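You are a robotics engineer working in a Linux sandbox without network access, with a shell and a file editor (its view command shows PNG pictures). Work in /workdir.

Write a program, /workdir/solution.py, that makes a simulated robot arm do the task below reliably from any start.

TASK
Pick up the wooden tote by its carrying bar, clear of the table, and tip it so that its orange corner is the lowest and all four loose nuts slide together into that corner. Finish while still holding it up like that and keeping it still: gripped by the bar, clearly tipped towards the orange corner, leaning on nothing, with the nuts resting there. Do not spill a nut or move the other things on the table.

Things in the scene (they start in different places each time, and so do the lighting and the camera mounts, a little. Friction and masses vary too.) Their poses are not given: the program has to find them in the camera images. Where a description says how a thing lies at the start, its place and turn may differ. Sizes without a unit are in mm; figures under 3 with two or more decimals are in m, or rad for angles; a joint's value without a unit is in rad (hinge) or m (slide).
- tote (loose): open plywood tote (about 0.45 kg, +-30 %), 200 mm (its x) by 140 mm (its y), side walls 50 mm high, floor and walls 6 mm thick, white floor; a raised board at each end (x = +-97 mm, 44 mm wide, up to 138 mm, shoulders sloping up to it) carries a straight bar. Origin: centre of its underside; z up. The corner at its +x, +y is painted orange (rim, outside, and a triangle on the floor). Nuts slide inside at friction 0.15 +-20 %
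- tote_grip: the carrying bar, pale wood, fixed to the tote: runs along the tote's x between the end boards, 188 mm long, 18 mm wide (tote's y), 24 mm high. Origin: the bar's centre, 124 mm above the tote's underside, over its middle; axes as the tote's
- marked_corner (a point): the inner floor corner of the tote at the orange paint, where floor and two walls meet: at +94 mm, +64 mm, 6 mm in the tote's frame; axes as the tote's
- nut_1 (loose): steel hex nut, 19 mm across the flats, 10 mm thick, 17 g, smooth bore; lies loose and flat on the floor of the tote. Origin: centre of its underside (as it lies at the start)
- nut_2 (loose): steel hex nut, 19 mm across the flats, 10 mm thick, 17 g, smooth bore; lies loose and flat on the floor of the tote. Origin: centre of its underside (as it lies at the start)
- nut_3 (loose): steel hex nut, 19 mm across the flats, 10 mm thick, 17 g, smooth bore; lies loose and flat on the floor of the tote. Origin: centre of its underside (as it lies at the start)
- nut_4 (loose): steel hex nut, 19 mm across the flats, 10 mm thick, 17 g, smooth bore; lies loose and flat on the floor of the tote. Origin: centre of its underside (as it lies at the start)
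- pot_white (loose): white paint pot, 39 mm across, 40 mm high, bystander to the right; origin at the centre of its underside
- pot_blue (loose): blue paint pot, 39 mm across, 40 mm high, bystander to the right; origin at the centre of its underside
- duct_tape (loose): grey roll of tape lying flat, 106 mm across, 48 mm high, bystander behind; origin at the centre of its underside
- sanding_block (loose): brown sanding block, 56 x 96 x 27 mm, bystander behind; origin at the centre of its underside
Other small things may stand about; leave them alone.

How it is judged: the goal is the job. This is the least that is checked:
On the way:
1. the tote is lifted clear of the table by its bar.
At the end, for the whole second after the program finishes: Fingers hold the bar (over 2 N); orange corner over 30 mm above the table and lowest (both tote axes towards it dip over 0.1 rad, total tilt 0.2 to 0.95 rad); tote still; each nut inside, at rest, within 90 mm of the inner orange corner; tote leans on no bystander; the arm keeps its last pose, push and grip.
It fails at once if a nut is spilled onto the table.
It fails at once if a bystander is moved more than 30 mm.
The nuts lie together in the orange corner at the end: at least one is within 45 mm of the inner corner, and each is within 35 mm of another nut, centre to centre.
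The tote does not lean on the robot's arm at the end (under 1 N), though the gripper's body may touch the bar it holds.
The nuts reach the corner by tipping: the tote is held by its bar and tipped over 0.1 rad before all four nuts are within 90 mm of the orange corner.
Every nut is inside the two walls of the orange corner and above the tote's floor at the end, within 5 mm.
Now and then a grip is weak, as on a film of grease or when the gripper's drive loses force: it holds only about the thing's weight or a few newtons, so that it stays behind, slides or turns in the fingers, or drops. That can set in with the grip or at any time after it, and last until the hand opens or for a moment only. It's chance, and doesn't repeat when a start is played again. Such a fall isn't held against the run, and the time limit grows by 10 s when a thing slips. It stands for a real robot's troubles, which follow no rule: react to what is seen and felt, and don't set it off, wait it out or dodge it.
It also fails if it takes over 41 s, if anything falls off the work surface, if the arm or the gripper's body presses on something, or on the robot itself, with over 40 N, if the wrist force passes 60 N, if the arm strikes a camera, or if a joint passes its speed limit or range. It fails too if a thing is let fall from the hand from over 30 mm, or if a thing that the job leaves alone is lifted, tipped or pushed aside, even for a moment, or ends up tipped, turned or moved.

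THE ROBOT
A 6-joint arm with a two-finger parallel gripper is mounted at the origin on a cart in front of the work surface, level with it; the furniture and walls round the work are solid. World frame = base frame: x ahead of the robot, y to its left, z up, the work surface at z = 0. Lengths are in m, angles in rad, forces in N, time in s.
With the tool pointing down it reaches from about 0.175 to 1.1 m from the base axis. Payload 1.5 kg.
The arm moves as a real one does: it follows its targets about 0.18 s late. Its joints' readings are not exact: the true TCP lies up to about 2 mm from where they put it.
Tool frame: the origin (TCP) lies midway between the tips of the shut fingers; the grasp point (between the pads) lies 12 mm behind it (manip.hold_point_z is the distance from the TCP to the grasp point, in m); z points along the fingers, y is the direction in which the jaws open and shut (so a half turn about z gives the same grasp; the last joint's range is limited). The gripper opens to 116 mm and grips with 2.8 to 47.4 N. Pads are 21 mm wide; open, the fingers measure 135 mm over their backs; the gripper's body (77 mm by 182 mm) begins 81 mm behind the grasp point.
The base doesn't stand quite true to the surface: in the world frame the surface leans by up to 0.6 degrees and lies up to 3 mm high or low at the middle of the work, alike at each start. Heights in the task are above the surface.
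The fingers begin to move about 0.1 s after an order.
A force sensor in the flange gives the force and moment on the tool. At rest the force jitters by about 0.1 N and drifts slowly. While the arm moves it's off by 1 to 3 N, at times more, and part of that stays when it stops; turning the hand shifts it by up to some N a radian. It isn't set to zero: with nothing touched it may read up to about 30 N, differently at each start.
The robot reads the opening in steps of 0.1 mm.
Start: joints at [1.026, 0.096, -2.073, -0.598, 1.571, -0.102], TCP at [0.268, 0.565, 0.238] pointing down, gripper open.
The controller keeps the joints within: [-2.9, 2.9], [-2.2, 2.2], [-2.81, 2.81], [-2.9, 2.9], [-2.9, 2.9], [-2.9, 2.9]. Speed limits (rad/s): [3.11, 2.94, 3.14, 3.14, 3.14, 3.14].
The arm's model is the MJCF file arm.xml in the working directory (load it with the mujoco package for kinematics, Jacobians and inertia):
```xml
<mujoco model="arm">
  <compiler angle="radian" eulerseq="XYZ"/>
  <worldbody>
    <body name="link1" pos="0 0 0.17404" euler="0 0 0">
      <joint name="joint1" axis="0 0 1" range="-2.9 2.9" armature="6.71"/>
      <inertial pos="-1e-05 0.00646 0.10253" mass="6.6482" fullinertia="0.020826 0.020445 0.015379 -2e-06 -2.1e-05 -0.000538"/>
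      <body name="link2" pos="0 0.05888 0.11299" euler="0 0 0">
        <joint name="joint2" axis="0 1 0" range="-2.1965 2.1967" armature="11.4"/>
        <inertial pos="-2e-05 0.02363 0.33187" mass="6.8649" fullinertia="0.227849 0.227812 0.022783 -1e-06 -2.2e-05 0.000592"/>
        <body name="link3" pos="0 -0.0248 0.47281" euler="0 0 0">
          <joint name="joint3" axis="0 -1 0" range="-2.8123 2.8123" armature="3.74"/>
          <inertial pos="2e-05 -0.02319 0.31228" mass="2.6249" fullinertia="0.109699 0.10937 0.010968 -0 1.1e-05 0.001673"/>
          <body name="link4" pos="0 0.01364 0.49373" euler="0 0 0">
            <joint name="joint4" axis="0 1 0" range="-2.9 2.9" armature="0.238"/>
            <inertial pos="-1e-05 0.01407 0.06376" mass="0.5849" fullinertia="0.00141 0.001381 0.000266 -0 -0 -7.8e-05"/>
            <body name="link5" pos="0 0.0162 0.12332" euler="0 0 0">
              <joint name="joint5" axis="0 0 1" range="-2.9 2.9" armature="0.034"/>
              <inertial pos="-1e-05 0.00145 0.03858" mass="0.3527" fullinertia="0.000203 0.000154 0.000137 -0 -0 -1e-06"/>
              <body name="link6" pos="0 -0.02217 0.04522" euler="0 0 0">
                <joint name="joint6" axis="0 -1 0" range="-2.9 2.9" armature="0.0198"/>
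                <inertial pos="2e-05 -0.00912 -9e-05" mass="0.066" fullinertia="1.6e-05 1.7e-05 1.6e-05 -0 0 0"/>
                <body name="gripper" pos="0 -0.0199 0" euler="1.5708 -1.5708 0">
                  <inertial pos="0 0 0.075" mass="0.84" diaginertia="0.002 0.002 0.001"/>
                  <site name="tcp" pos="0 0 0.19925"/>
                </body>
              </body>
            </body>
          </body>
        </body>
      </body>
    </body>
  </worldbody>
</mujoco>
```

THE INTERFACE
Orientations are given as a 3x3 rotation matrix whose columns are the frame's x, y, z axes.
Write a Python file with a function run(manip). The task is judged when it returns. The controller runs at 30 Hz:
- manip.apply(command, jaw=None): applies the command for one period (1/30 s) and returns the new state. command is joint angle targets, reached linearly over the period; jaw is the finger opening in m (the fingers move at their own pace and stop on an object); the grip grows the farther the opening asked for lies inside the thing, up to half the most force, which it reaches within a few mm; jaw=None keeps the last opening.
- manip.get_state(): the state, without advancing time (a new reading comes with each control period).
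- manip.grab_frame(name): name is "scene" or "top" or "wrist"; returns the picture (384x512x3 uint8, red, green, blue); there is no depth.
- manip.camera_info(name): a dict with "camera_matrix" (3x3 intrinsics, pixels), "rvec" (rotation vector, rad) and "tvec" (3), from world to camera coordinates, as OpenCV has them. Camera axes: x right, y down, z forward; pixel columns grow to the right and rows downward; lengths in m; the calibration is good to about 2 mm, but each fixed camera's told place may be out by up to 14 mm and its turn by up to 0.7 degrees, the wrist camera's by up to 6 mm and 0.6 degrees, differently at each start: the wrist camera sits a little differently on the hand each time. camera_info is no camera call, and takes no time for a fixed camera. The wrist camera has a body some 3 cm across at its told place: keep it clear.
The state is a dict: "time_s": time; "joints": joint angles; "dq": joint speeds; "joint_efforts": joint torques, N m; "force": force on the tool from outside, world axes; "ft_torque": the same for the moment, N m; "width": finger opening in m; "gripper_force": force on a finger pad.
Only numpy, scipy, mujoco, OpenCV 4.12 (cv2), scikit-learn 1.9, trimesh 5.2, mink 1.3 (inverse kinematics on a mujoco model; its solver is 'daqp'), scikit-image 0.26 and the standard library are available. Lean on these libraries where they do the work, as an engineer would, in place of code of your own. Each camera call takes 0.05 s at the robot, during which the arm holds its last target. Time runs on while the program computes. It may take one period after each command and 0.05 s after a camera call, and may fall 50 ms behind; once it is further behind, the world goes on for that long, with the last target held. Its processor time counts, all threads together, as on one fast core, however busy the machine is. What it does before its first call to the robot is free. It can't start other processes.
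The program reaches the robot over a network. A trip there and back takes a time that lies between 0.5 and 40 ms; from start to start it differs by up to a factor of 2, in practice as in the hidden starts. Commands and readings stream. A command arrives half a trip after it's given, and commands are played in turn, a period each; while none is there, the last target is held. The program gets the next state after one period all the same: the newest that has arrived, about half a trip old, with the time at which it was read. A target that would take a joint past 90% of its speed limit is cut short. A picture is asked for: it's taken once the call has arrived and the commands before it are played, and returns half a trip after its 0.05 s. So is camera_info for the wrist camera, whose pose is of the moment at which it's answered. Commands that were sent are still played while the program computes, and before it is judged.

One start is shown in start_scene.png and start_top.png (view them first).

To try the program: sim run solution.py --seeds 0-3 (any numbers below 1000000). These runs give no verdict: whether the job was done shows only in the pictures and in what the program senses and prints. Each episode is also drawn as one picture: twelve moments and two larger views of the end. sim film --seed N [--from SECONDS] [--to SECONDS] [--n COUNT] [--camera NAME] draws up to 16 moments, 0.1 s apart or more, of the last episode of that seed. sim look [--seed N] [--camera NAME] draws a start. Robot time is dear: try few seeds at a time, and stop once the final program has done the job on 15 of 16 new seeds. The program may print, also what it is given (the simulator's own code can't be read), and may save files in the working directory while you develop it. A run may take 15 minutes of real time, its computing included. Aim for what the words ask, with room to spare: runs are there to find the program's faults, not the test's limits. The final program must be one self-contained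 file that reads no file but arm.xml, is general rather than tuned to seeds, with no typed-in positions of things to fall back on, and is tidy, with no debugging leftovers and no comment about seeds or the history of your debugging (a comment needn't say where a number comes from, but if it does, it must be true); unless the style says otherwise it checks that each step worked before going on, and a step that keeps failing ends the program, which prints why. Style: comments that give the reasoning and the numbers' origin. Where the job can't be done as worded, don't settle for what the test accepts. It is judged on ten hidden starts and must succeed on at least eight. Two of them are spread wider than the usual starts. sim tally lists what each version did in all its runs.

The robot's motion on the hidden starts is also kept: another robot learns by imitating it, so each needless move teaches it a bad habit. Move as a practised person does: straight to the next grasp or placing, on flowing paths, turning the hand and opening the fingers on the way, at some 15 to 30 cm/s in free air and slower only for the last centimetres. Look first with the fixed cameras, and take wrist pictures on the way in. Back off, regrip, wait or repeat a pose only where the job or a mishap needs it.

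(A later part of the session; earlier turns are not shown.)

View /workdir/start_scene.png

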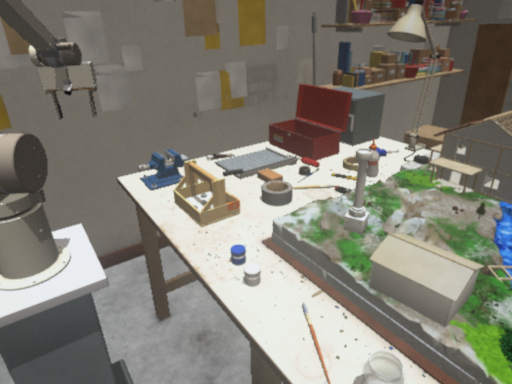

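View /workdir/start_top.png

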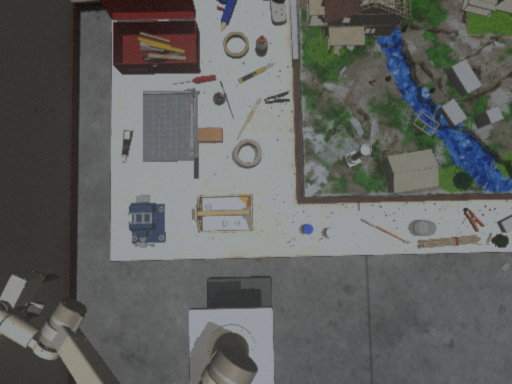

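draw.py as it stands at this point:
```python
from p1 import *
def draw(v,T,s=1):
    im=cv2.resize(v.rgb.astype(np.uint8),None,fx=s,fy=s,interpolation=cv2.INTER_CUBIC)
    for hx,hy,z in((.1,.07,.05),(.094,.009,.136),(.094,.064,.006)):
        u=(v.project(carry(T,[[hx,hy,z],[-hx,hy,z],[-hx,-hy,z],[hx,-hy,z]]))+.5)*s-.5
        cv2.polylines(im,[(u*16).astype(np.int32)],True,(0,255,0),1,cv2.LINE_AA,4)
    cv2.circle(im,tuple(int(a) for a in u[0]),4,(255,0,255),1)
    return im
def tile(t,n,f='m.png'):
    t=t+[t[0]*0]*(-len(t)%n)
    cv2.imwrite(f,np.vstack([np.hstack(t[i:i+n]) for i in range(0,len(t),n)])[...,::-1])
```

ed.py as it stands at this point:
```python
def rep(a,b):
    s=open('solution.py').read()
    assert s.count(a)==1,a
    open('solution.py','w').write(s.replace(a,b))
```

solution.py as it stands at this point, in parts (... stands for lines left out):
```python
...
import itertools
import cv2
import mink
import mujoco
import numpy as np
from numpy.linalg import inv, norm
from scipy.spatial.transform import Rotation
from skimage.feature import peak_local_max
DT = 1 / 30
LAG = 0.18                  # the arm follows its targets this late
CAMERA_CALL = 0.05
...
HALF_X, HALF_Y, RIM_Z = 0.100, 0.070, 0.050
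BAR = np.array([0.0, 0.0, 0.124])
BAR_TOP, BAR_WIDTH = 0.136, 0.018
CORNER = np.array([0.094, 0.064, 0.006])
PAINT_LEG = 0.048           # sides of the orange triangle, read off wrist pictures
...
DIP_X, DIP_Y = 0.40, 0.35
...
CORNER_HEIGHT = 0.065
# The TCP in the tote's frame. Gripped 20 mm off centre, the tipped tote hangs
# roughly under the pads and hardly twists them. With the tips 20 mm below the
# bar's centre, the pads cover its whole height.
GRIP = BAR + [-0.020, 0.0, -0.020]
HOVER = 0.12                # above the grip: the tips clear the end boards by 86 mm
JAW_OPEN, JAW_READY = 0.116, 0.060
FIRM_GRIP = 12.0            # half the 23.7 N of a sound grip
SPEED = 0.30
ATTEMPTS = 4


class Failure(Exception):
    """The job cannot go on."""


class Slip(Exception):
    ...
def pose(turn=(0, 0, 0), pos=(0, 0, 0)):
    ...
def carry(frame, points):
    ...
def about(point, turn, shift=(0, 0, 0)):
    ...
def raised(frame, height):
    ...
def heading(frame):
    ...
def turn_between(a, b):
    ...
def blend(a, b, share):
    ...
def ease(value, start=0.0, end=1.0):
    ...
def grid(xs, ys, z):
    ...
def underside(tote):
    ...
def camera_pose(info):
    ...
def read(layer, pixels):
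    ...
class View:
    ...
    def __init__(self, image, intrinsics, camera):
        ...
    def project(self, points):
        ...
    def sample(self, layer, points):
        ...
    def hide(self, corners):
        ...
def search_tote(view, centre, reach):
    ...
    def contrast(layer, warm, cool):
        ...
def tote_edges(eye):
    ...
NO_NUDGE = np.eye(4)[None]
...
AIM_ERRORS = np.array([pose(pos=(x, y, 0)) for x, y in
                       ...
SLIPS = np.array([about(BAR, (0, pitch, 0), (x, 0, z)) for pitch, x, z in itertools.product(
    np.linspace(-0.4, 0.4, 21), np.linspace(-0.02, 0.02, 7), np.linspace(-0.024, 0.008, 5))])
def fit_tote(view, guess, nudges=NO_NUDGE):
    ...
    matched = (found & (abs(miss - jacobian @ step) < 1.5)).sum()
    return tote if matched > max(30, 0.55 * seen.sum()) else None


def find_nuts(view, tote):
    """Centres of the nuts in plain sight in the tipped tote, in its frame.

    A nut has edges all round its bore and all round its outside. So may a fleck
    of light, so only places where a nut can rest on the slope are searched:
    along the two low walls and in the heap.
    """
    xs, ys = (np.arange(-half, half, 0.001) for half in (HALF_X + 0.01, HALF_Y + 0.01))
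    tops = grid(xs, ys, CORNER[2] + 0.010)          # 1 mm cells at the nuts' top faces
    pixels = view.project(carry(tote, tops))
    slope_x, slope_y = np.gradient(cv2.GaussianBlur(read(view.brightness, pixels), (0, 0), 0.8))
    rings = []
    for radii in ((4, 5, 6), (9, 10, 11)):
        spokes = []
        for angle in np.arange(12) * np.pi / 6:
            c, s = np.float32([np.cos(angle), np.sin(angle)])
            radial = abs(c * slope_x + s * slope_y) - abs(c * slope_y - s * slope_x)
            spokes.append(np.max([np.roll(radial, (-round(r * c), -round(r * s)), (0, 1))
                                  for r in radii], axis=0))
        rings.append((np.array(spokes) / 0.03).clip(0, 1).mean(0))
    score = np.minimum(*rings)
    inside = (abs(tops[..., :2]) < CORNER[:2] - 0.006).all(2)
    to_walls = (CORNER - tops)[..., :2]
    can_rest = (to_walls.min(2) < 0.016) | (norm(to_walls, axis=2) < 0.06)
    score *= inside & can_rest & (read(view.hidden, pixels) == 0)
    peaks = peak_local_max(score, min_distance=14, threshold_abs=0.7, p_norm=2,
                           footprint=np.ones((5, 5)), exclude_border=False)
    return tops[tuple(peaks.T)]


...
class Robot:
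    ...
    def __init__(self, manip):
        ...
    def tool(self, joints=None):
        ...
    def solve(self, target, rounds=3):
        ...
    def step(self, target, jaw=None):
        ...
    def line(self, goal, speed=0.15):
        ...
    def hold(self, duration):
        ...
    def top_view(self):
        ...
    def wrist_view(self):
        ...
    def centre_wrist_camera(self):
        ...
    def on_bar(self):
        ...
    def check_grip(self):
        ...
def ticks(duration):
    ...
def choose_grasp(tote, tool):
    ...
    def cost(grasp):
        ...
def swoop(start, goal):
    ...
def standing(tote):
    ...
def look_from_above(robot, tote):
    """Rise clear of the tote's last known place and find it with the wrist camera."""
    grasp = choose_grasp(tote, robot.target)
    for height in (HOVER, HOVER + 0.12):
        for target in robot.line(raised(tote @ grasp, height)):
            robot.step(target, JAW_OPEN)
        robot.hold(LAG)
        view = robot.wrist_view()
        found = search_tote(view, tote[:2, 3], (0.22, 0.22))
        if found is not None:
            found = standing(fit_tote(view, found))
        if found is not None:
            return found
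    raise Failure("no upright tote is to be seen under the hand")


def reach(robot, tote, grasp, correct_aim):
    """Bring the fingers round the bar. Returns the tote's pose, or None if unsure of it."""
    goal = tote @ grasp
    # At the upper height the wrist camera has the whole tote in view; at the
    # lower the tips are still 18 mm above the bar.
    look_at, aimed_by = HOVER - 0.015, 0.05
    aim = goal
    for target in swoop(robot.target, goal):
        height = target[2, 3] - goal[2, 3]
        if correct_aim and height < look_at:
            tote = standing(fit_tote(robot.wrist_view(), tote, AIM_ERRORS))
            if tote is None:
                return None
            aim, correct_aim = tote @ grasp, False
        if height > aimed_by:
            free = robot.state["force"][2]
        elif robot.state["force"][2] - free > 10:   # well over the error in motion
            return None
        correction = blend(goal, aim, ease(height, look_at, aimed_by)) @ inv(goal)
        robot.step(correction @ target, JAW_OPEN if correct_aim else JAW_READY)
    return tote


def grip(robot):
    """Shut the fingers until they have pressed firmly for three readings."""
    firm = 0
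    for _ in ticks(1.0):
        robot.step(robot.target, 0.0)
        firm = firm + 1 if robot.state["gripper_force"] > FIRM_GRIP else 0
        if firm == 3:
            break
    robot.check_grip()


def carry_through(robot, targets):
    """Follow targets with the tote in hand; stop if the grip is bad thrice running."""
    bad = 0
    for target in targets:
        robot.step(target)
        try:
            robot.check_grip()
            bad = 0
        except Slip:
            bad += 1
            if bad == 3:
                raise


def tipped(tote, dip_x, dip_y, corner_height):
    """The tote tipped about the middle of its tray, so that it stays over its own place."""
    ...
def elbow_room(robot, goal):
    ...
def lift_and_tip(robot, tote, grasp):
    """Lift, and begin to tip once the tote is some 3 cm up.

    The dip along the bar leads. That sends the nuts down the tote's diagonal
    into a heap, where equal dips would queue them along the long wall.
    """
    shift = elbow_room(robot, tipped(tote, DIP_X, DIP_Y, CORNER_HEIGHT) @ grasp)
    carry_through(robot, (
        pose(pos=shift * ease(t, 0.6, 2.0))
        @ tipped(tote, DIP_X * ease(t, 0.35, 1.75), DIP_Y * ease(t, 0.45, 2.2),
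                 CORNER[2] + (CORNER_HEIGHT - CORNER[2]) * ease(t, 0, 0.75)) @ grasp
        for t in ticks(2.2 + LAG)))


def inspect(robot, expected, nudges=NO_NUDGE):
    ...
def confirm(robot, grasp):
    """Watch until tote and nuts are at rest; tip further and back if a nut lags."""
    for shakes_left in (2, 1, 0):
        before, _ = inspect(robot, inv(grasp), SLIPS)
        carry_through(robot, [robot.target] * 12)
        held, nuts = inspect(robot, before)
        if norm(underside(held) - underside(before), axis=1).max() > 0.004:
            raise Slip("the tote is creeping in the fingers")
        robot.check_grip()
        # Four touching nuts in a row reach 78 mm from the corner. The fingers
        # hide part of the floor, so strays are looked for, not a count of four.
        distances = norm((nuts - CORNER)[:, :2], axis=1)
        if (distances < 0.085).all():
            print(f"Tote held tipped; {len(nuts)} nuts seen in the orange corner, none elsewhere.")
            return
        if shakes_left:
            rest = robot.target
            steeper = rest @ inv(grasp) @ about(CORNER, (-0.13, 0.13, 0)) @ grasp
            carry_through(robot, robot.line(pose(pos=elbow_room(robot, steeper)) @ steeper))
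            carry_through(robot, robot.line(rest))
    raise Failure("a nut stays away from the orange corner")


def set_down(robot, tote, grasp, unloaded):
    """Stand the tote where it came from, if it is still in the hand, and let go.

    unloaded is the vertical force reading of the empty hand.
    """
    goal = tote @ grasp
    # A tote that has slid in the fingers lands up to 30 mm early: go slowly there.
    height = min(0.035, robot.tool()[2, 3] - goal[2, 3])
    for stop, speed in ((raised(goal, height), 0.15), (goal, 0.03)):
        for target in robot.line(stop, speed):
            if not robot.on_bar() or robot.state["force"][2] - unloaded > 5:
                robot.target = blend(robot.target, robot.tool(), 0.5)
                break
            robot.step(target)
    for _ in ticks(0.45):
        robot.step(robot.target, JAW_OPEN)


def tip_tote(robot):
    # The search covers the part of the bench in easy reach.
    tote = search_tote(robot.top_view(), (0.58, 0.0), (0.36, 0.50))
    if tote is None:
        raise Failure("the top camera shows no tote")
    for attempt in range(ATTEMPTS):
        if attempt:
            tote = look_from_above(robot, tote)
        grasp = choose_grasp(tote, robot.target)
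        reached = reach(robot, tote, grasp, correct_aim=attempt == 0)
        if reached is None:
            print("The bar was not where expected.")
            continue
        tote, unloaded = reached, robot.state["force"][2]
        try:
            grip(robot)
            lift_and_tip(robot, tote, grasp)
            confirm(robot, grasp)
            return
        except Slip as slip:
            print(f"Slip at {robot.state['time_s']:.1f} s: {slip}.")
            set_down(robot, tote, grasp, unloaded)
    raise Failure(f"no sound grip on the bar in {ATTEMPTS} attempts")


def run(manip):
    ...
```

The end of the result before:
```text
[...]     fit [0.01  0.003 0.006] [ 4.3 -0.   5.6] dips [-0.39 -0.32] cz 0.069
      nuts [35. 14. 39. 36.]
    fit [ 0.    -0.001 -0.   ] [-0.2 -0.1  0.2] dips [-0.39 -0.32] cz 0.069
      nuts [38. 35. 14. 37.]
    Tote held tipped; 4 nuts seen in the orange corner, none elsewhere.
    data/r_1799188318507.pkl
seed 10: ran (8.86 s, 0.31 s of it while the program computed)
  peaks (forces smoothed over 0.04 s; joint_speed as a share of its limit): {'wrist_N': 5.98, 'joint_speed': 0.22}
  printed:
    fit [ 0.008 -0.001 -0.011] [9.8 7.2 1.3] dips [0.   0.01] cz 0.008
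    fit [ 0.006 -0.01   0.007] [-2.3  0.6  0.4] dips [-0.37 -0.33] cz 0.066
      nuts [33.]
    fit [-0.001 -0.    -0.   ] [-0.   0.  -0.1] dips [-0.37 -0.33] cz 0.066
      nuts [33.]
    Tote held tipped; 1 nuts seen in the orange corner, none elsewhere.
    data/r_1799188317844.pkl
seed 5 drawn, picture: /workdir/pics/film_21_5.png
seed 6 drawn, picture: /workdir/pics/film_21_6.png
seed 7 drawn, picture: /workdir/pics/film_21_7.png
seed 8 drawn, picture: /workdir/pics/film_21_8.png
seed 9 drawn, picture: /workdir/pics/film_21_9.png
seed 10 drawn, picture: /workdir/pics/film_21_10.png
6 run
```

```bash
cd /workdir; cat > t6.py <<'E'
from draw import draw,tile
from solution import *
import pickle,glob,sys
t=[]
for f in sorted(glob.glob('data/r_*'))[-int(sys.argv[1]):]:
    d=pickle.load(open(f,'rb'));F=d['F'][-1]
    v=View(F['im'],F['K'],F['C']);v.hidden=np.float32(F['hid']);T=F['T']
    o=cv2.resize((255*(F['im']/255)**.7).astype(np.uint8),None,fx=2,fy=2,interpolation=cv2.INTER_CUBIC)
    if T is not None:
      for u in v.project(carry(T,find_nuts(v,T))):cv2.circle(o,tuple(int(2*a+1) for a in u),2,(0,255,0),-1)
    o=o[80:660,270:680].copy();cv2.putText(o,f[-10:-4],(5,20),0,.6,(255,0,0),2);t.append(o)
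tile(t,4 if len(t)!=6 else 3)
E
python t6.py 6
```

View /workdir/m.png

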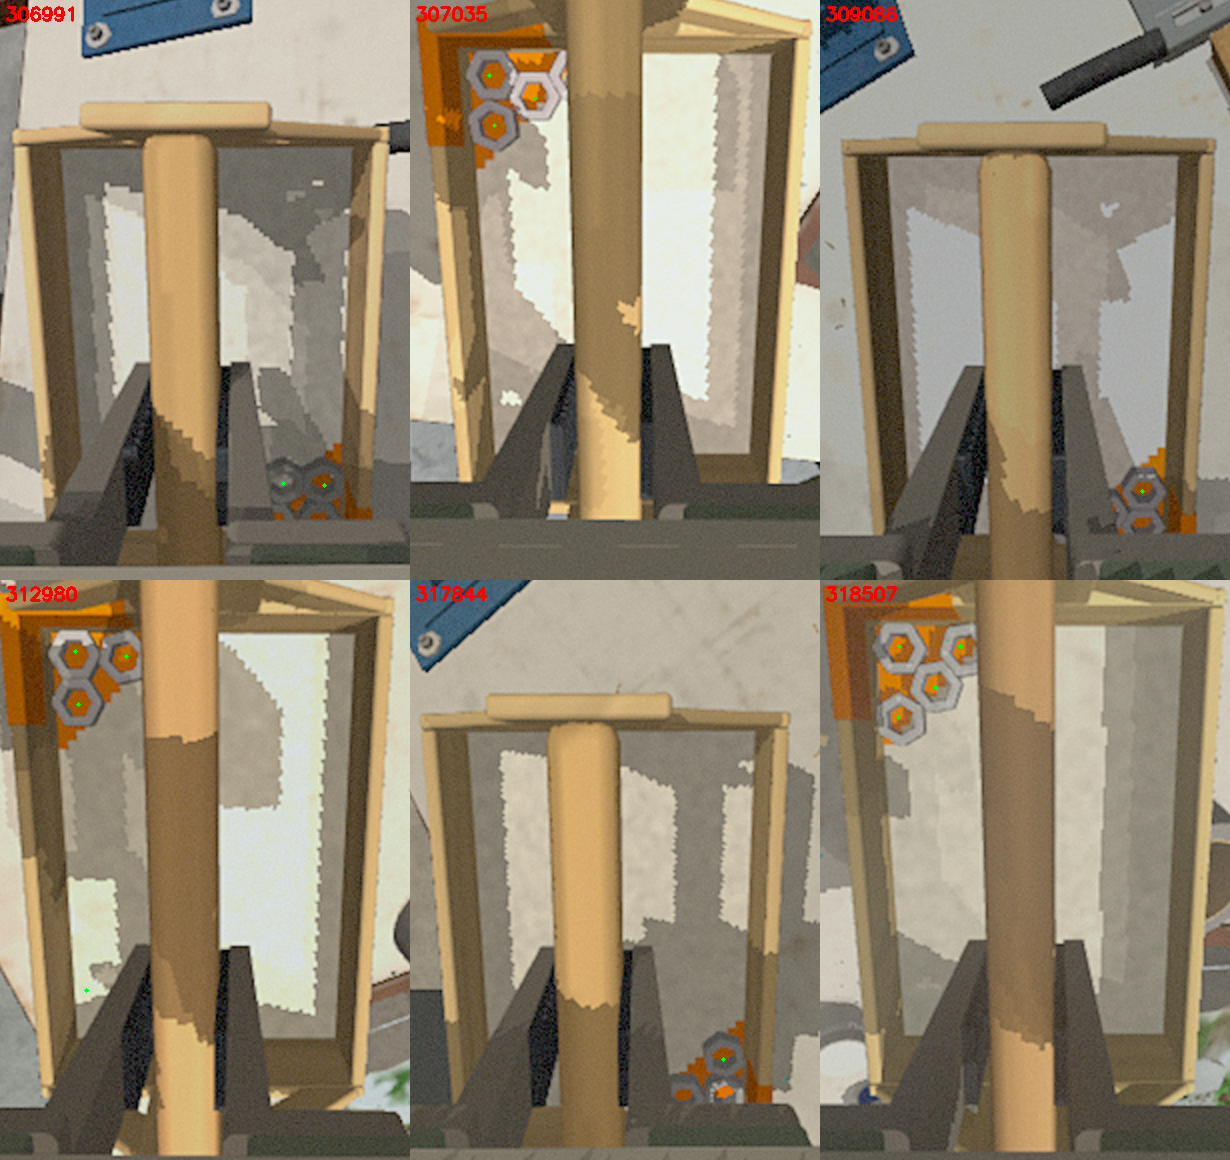

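```bash
cd /workdir; cat > t7.py <<'E'
from solution import *
import pickle,glob,sys,time
def sc(view,tote,rb,sat,pen):
    xs, ys = (np.arange(-half, half, 0.001) for half in (HALF_X + 0.01, HALF_Y + 0.01))
    tops = grid(xs, ys, CORNER[2] + 0.010)
    pixels = view.project(carry(tote, tops))
    sx, sy = np.gradient(cv2.GaussianBlur(read(view.brightness, pixels), (0, 0), 0.8))
    sp=[]
    for a in np.radians(np.arange(0,360,10)):
        c,s=np.float32([np.cos(a),np.sin(a)])
        rad=((abs(c*sx+s*sy)-pen*abs(c*sy-s*sx))/sat).clip(0,1)
        sp.append(np.mean([np.roll(rad,(-round(r*c-t*s),-round(r*s+t*c)),(0,1)) for r,t in ((rb,-1),(rb,1),(9.5,-3),(9.5,0),(9.5,3))],0))
    score=np.reshape(sp,(6,6)+sx.shape).mean(0).max(0)
    inside = (abs(tops[..., :2]) < CORNER[:2] - 0.006).all(2)
    score *= inside & (read(view.hidden, pixels) == 0)
    p = peak_local_max(score, min_distance=14, threshold_abs=0.1, p_norm=2,footprint=np.ones((5, 5)), exclude_border=False)
    return norm((tops[tuple(p.T)]-CORNER)[:,:2],axis=1),score[tuple(p.T)]
V=[]
for f in sorted(glob.glob('data/r_*')):
  for F in pickle.load(open(f,'rb'))['F']:
    if F['T'] is None or F['T'][2,2]>.95: continue
    v=View(F['im'],F['K'],F['C']);v.hidden=np.float32(F['hid']);V.append((v,F['T']))
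np.set_printoptions(precision=2,linewidth=250)
for rb in (5,5.5):
 for sat,pen in((.03,1),(.015,2),(.03,2)):
  a=[];b=[];t0=time.process_time()
  for v,T in V:
    d,s=sc(v,T,rb,sat,pen);a+=list(s[d<.06]);b+=list(s[d>.085])
  print(rb,sat,pen,(time.process_time()-t0)/len(V),np.sort(a)[::-1][:60:2],'\n   false',np.sort(b)[::-1][:5])
E
python t7.py
```

```text
5 0.03 1 0.01333174375 [0.98 0.97 0.95 0.95 0.94 0.93 0.93 0.93 0.92 0.92 0.91 0.91 0.9  0.9  0.88 0.88 0.87 0.85 0.84 0.77 0.6  0.58 0.56 0.55 0.54 0.52 0.51 0.51 0.5  0.5 ] 
   false [0.65 0.64 0.63 0.63 0.62]
5 0.015 2 0.013511713750000001 [0.95 0.94 0.93 0.92 0.92 0.9  0.9  0.9  0.88 0.87 0.86 0.84 0.83 0.82 0.81 0.8  0.79 0.79 0.73 0.67 0.48 0.48 0.47 0.47 0.46 0.45 0.44 0.44 0.43 0.43] 
   false [0.57 0.54 0.54 0.53 0.53]
5 0.03 2 0.013480799375000005 [0.93 0.9  0.9  0.88 0.88 0.87 0.86 0.85 0.84 0.83 0.82 0.81 0.8  0.79 0.77 0.77 0.76 0.76 0.7  0.61 0.42 0.41 0.39 0.39 0.38 0.37 0.36 0.36 0.36 0.35] 
   false [0.5  0.5  0.48 0.47 0.47]
5.5 0.03 1 0.012754664999999998 [0.99 0.98 0.97 0.97 0.97 0.96 0.96 0.96 0.96 0.95 0.95 0.95 0.95 0.94 0.93 0.93 0.92 0.87 0.87 0.79 0.6  0.57 0.54 0.54 0.53 0.52 0.51 0.51 0.51 0.5 ] 
   false [0.7  0.7  0.66 0.66 0.64]
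5.5 0.015 2 0.012531708749999995 [1.   0.97 0.97 0.96 0.95 0.95 0.94 0.93 0.92 0.91 0.9  0.9  0.88 0.87 0.86 0.85 0.83 0.83 0.76 0.67 0.52 0.5  0.48 0.47 0.47 0.46 0.45 0.44 0.44 0.44] 
   false [0.53 0.52 0.52 0.51 0.51]
5.5 0.03 2 0.012235456874999995 [0.96 0.94 0.94 0.92 0.92 0.91 0.9  0.9  0.89 0.88 0.87 0.86 0.85 0.84 0.83 0.83 0.82 0.81 0.74 0.63 0.45 0.43 0.4  0.4  0.4  0.39 0.39 0.39 0.37 0.36] 
   false [0.48 0.48 0.47 0.47 0.46]
```

```bash
cd /workdir; python - <<'E'
from ed import rep
s=open('solution.py').read()
rep(s[s.index("    rings = []"):s.index("    inside = (abs(tops")],'''    # Points of one flat of the bore and of the outside: mm outwards, mm along.
    flat = ((5.5, -1), (5.5, 1), (9.5, -3), (9.5, 0), (9.5, 3))
    flats = []
    for angle in np.radians(np.arange(0, 360, 10)):
        c, s = np.float32([np.cos(angle), np.sin(angle)])
        # Capped, so that a faint edge facing the right way counts in full.
        edge = (abs(c * slope_x + s * slope_y) - 2 * abs(c * slope_y - s * slope_x)) / 0.015
        flats.append(np.mean([np.roll(edge, (-round(r * c - t * s), -round(r * s + t * c)), (0, 1))
                              .clip(0, 1) for r, t in flat], axis=0))
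    # Six flats 60 degrees apart make a hexagon; take its best turn.
    score = np.reshape(flats, (6, 6, *slope_x.shape)).mean(0).max(0)
''')
rep('''    A nut has edges all round its bore and all round its outside. So may a fleck
    of light, so only places where a nut can rest on the slope are searched:
    along the two low walls and in the heap.''','''    A nut shows as two hexagons, one inside the other. Flecks of light can look
    similar, so only places where a nut can rest on the slope are searched:
    along the two low walls and in the heap.''')
rep("    peaks = peak_local","    # In sample pictures most nuts score over 0.8, and flecks of light under 0.6.\n    peaks = peak_local")
rep("DIP_X * ease(t, 0.35, 1.75), DIP_Y * ease(t, 0.45, 2.2)","DIP_X * ease(t, 0.35, 1.85), DIP_Y * ease(t, 0.4, 2.0)")
rep("ticks(2.2 + LAG)","ticks(2.0 + 2 * LAG)")
rep('{len(nuts)} nuts seen in the orange corner, none elsewhere.','nuts in sight: {len(nuts)} in the orange corner, none astray.')
E
cat solution.py wrap.txt > logged.py; sim run logged.py --seeds 11-18 | grep -v drawn; python t6.py 8
```

View /workdir/m.png

```text
seed 11: ran (8.43 s, 0.3 s of it while the program computed)
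  peaks (forces smoothed over 0.04 s; joint_speed as a share of its limit): {'wrist_N': 6.82, 'joint_speed': 0.33}
  printed:
    fit [ 0.014  0.001 -0.001] [10.3 20.5  2.7] dips [-0.    0.01] cz 0.010
    fit [ 0.02  -0.045 -0.001] [-7.  -0.5 -1.9] dips [-0.34 -0.32] cz 0.068
      nuts [42. 34.]
    fit [ 0.001 -0.     0.   ] [-0.  -0.  -0.2] dips [-0.34 -0.32] cz 0.068
      nuts [41. 34.]
    Tote held tipped; nuts in sight: 2 in the orange corner, none astray.
    data/r_1799188522460.pkl
seed 12: ran (9.01 s, 0.31 s of it while the program computed)
  peaks (forces smoothed over 0.04 s; joint_speed as a share of its limit): {'wrist_N': 6.67, 'joint_speed': 0.24}
  printed:
    fit [-0.003  0.01   0.063] [-8.6 -3.   9.5] dips [-0.01 -0.  ] cz 0.014
    fit [ 0.017 -0.001  0.   ] [ 1.8 -0.7  8.5] dips [-0.38 -0.32] cz 0.073
      nuts [14. 32. 34.]
    fit [-0.     0.002  0.001] [ 0.3  0.  -0. ] dips [-0.38 -0.32] cz 0.072
      nuts [14. 31. 34.]
    Tote held tipped; nuts in sight: 3 in the orange corner, none astray.
    data/r_1799188520923.pkl
seed 13: ran (8.97 s, 0.3 s of it while the program computed)
  peaks (forces smoothed over 0.04 s; joint_speed as a share of its limit): {'wrist_N': 5.27, 'joint_speed': 0.21}
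  printed:
    fit [ 0.02   0.022 -0.007] [20.3  3.2  6.2] dips [-0.02  0.02] cz 0.011
    fit [ 0.019 -0.013  0.001] [-5.3 -0.2  5.9] dips [-0.37 -0.32] cz 0.073
      nuts [35.]
    fit [-0.    -0.002 -0.   ] [-0.1  0.   0.1] dips [-0.37 -0.32] cz 0.073
      nuts [35.]
    Tote held tipped; nuts in sight: 1 in the orange corner, none astray.
    data/r_1799188521306.pkl
seed 14: ran (9.11 s, 0.32 s of it while the program computed)
  peaks (forces smoothed over 0.04 s; joint_speed as a share of its limit): {'wrist_N': 5.97, 'joint_speed': 0.31}
  printed:
    fit [-0.001  0.006  0.009] [-17.3  -1.6   5.3] dips [-0.01 -0.  ] cz 0.011
    fit [0.015 0.018 0.001] [ 4.8 -0.4  5.2] dips [-0.4  -0.32] cz 0.068
      nuts [32. 14. 48. 35.]
    fit [-0.  0. -0.] [0.1 0.1 0.1] dips [-0.4  -0.32] cz 0.067
      nuts [33. 14. 48. 34.]
    Tote held tipped; nuts in sight: 4 in the orange corner, none astray.
    data/r_1799188521313.pkl
seed 15: ran (8.85 s, 0.29 s of it while the program computed)
  peaks (forces smoothed over 0.04 s; joint_speed as a share of its limit): {'wrist_N': 5.36, 'joint_speed': 0.18}
  printed:
    fit [-0.015 -0.024 -0.035] [ 8.8 12.   6.8] dips [ 0.02 -0.01] cz 0.014
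    fit [ 0.009 -0.024 -0.001] [-3.2  0.8  7.5] dips [-0.36 -0.33] cz 0.074
      nuts [33. 57.]
    fit [-0.001  0.003  0.001] [ 0.6  0.  -0.2] dips [-0.36 -0.33] cz 0.073
      nuts [34. 57.]
    Tote held tipped; nuts in sight: 2 in the orange corner, none astray.
    data/r_1799188532466.pkl
seed 16: ran (8.77 s, 0.31 s of it while the program computed)
  peaks (forces smoothed over 0.04 s; joint_speed as a share of its limit): {'wrist_N': 4.89, 'joint_speed': 0.21}
  printed:
    fit [-0.01   0.001  0.007] [10.3 -0.3  7.9] dips [-0.   -0.01] cz 0.013
    fit [0.003 0.019 0.001] [ 4.6 -0.3  6.4] dips [-0.4  -0.33] cz 0.068
      nuts [14. 34. 36. 50.]
    fit [0.    0.002 0.003] [ 0.  -0.1 -0. ] dips [-0.4  -0.33] cz 0.068
      nuts [14. 34. 49. 36.]
    Tote held tipped; nuts in sight: 4 in the orange corner, none astray.
    data/r_1799188533155.pkl
seed 17: ran (8.56 s, 0.3 s of it while the program computed)
  peaks (forces smoothed over 0.04 s; joint_speed as a share of its limit): {'wrist_N': 6.62, 'joint_speed': 0.21}
  printed:
    fit [-0.021 -0.004 -0.008] [  8.6 -14.6   8.9] dips [ 0.   -0.02] cz 0.014
    fit [ 0.003  0.    -0.003] [ 2.9 -0.3  7.3] dips [-0.38 -0.33] cz 0.070
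      nuts [34. 14. 52. 32.]
    fit [ 0.     0.001 -0.   ] [ 0.2 -0.   0.1] dips [-0.38 -0.33] cz 0.071
      nuts [14. 52. 34. 32.]
    Tote held tipped; nuts in sight: 4 in the orange corner, none astray.
    data/r_1799188532837.pkl
seed 18: ran (9.09 s, 0.29 s of it while the program computed)
  peaks (forces smoothed over 0.04 s; joint_speed as a share of its limit): {'wrist_N': 6.09, 'joint_speed': 0.22}
  printed:
    fit [-0.008  0.02   0.012] [-13.6  -2.1   8.4] dips [-0.02 -0.01] cz 0.012
    fit [ 0.007  0.02  -0.003] [ 2.2 -0.8  8.2] dips [-0.4  -0.33] cz 0.072
      nuts [15. 32. 34.]
    fit [-0.    -0.    -0.001] [-0.1 -0.   0.1] dips [-0.4  -0.33] cz 0.071
      nuts [32. 14. 34.]
    Tote held tipped; nuts in sight: 3 in the orange corner, none astray.
    data/r_1799188533933.pkl
8 run
```

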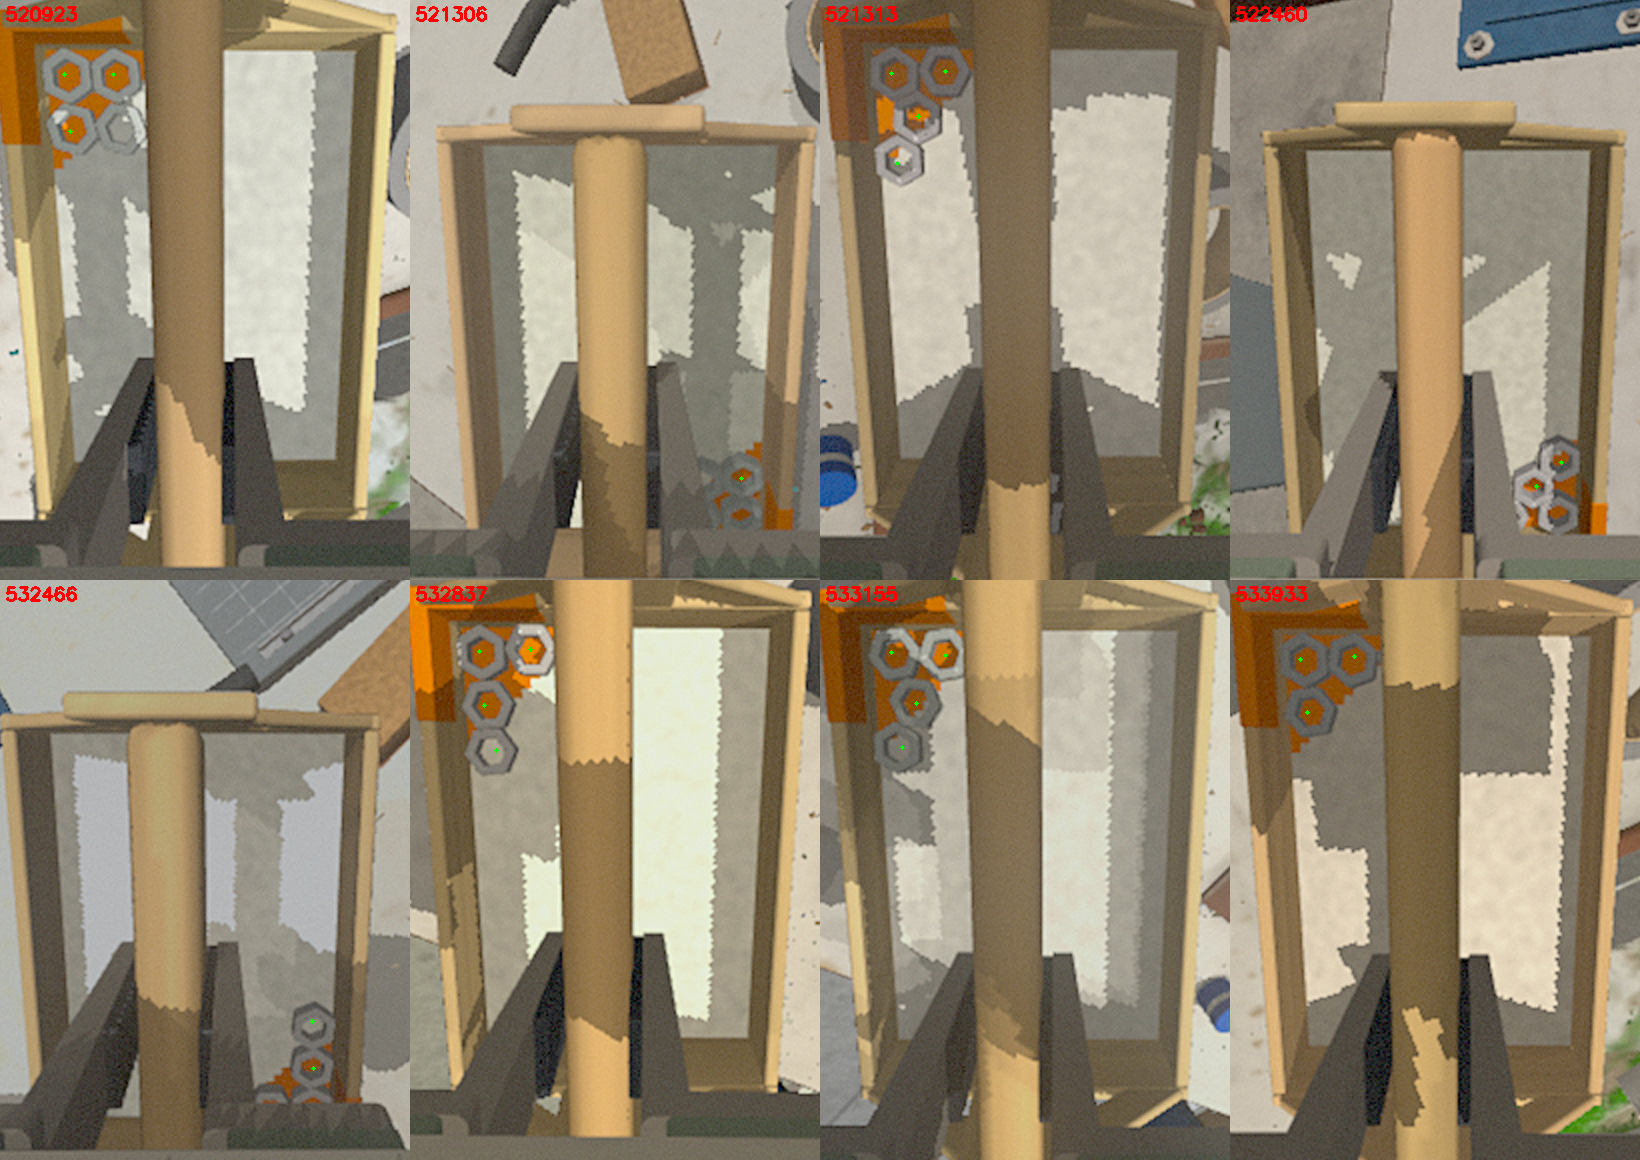

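```bash
cd /workdir; python - <<'E'
from ed import rep
rep('''    for _ in ticks(0.45):
        robot.step(robot.target, JAW_OPEN)
''','''    for _ in ticks(1.0):
        robot.step(robot.target, JAW_READY)
        if robot.state["width"] > JAW_READY - 0.005:
            break


def reach_again(robot, tote, grasp):
    """After a mishap, find the tote and reach for it. Returns it (or None) and the grasp."""
    seen = standing(fit_tote(robot.wrist_view(), tote, AIM_ERRORS))
    if seen is not None:
        goal = seen @ grasp
        sideways = (inv(seen) @ robot.target)[1, 3]
        # With the bar still in line with the gap there is no need to back off.
        if abs(sideways) < 0.012 and norm(turn_between(robot.target, goal)) < 0.2:
            free = robot.state["force"][2]
            for target in robot.line(goal, 0.08):
                robot.step(target, JAW_READY)
                if robot.state["force"][2] - free > BLOCKED:
                    return None, grasp
            return seen, grasp
    tote = look_from_above(robot, tote)
    grasp = choose_grasp(tote, robot.target)
    return reach(robot, tote, grasp, correct_aim=False), grasp
''')
rep('''        if attempt:
            tote = look_from_above(robot, tote)
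        grasp = choose_grasp(tote, robot.target)
        reached = reach(robot, tote, grasp, correct_aim=attempt == 0)
''','''        if attempt == 0:
            reached = reach(robot, tote, grasp, correct_aim=True)
        else:
            reached, grasp = reach_again(robot, tote, grasp)
''')
rep('''    for attempt in range(ATTEMPTS):''','''    grasp = choose_grasp(tote, robot.target)
    for attempt in range(ATTEMPTS):''')
rep("free > 10:   # well over the error in motion","free > BLOCKED:")
rep("SPEED = 0.30\n","BLOCKED = 10.0              # upward force well over the sensor's error in motion\nSPEED = 0.30\n")
E
cat > inj.txt <<'E'
_ap=_M.apply
def _apply(s,q,j=None):
    d=s.__dict__
    if j is not None: d['j']=j
    if d.get('j')==0 and not d.get('over'):
        d['n']=d.get('n',0)+1
        on=_T0<=d['n']<_T1
        r=_ap(s,q,_JAW if on else 0.0)
        return dict(r,gripper_force=23.) if on and _LIE else r
    if d.get('n'): d['over']=True
    return _ap(s,q,j)
_M.apply=_apply
E
i=0; for p in "55,65,0.03,0" "50,9999,0.0177,0" "0,9999,0.0177,0" "50,9999,0.0177,1"; do i=$((i+1)); (cat solution.py wrap.txt; echo "_T0,_T1,_JAW,_LIE=$p"; cat inj.txt) > fault$i.py; sim run fault$i.py --seeds $((18+i)); done
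```

View /workdir/pics/film_21_9.png

```text
seed 19: ran (13.96 s, 0.54 s of it while the program computed)
  peaks (forces smoothed over 0.04 s; joint_speed as a share of its limit): {'wrist_N': 6.44, 'joint_speed': 0.26}
  printed:
    fit [ 0.006 -0.026  0.001] [11.2 17.3  3.2] dips [0.03 0.01] cz 0.012
    Slip at 6.0 s: the grip is only 0.1 N.
    fit [-0.004 -0.018 -0.165] [-7.5  4.7  5. ] dips [ 0.02 -0.  ] cz 0.013
    fit [ 0.007 -0.02   0.009] [-0.4  0.4  4.2] dips [0.02 0.01] cz 0.013
    fit [ 0.01  -0.019  0.007] [3.1 0.8 3.8] dips [-0.37 -0.32] cz 0.068
      nuts [35. 56.]
    fit [ 0.     0.001 -0.   ] [ 0.1 -0.1 -0.1] dips [-0.37 -0.32] cz 0.068
      nuts [35. 58.]
    Tote held tipped; nuts in sight: 2 in the orange corner, none astray.
    data/r_1799214761238.pkl
seed 19 drawn, picture: /workdir/pics/film_30_19.png
1 run
seed 20: ran (13.62 s, 0.33 s of it while the program computed)
  peaks (forces smoothed over 0.04 s; joint_speed as a share of its limit): {'wrist_N': 6.49, 'joint_speed': 0.45}
  printed:
    fit [0.001 0.01  0.011] [-1.6  9.7  7.2] dips [-0.01  0.  ] cz 0.012
    Slip at 6.2 s: the grip is only 9.8 N.
    fit [-0.    -0.015  0.003] [-7.   0.8  6. ] dips [ 0.01 -0.  ] cz 0.013
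    fit [0.01  0.068 0.007] [7.3 0.7 2. ] dips [-0.44 -0.32] cz 0.062
      nuts [36.]
    fit [ 0.001 -0.005 -0.002] [-3.3 -0.1  0.2] dips [-0.44 -0.32] cz 0.064
      nuts [34.]
    Tote held tipped; nuts in sight: 1 in the orange corner, none astray.
    data/r_1799214793776.pkl
seed 20 drawn, picture: /workdir/pics/film_31_20.png
1 run
seed 21: ran (10.75 s, 0.33 s of it while the program computed)
  peaks (forces smoothed over 0.04 s; joint_speed as a share of its limit): {'wrist_N': 6.85, 'joint_speed': 0.19}
  printed:
    fit [ 0.022 -0.013 -0.   ] [12.5  9.9  6.7] dips [0.01 0.02] cz 0.015
    Slip at 4.8 s: the grip is only 10.0 N.
    fit [0.013 0.006 0.002] [3.3 0.3 3.9] dips [-0.01  0.01] cz 0.010
    fit [ 0.023 -0.     0.005] [-1.   0.   4.7] dips [-0.38 -0.31] cz 0.071
      nuts [43. 36.]
    fit [ 0.001  0.001 -0.001] [ 0.2 -0.1 -0.2] dips [-0.38 -0.31] cz 0.069
      nuts [45. 33.]
    Tote held tipped; nuts in sight: 2 in the orange corner, none astray.
    data/r_1799214813209.pkl
seed 21 drawn, picture: /workdir/pics/film_32_21.png
1 run
seed 22: ran (14.95 s, 0.27 s of it while the program computed)
  peaks (forces smoothed over 0.04 s; joint_speed as a share of its limit): {'wrist_N': 6.53, 'joint_speed': 0.42}
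  printed:
    fit [0.006 0.026 0.01 ] [6.3 5.6 2. ] dips [-0.03  0.01] cz 0.006
    fit [ 0.019 -0.023  0.01 ] [-3.9 -0.   1.1] dips [-0.37 -0.31] cz 0.068
      nuts [48. 33.]
    fit [-0.    -0.001 -0.   ] [-0.1  0.   0.1] dips [-0.36 -0.31] cz 0.069
      nuts [33. 48.]
    Slip at 7.4 s: the grip is only 11.4 N.
    fit [0.006 0.009 0.006] [-3.3  0.6  0.1] dips [-0.01  0.01] cz 0.006
    fit [ 0.008 -0.005  0.003] [-1.4 -0.1  1.5] dips [-0.38 -0.33] cz 0.067
      nuts [47. 33.]
    fit [-0.     0.008  0.001] [ 1.   0.  -0.2] dips [-0.39 -0.33] cz 0.066
      nuts [47. 33.]
    Tote held tipped; nuts in sight: 2 in the orange corner, none astray.
    data/r_1799214839336.pkl
seed 22 drawn, picture: /workdir/pics/film_33_22.png
1 run
```

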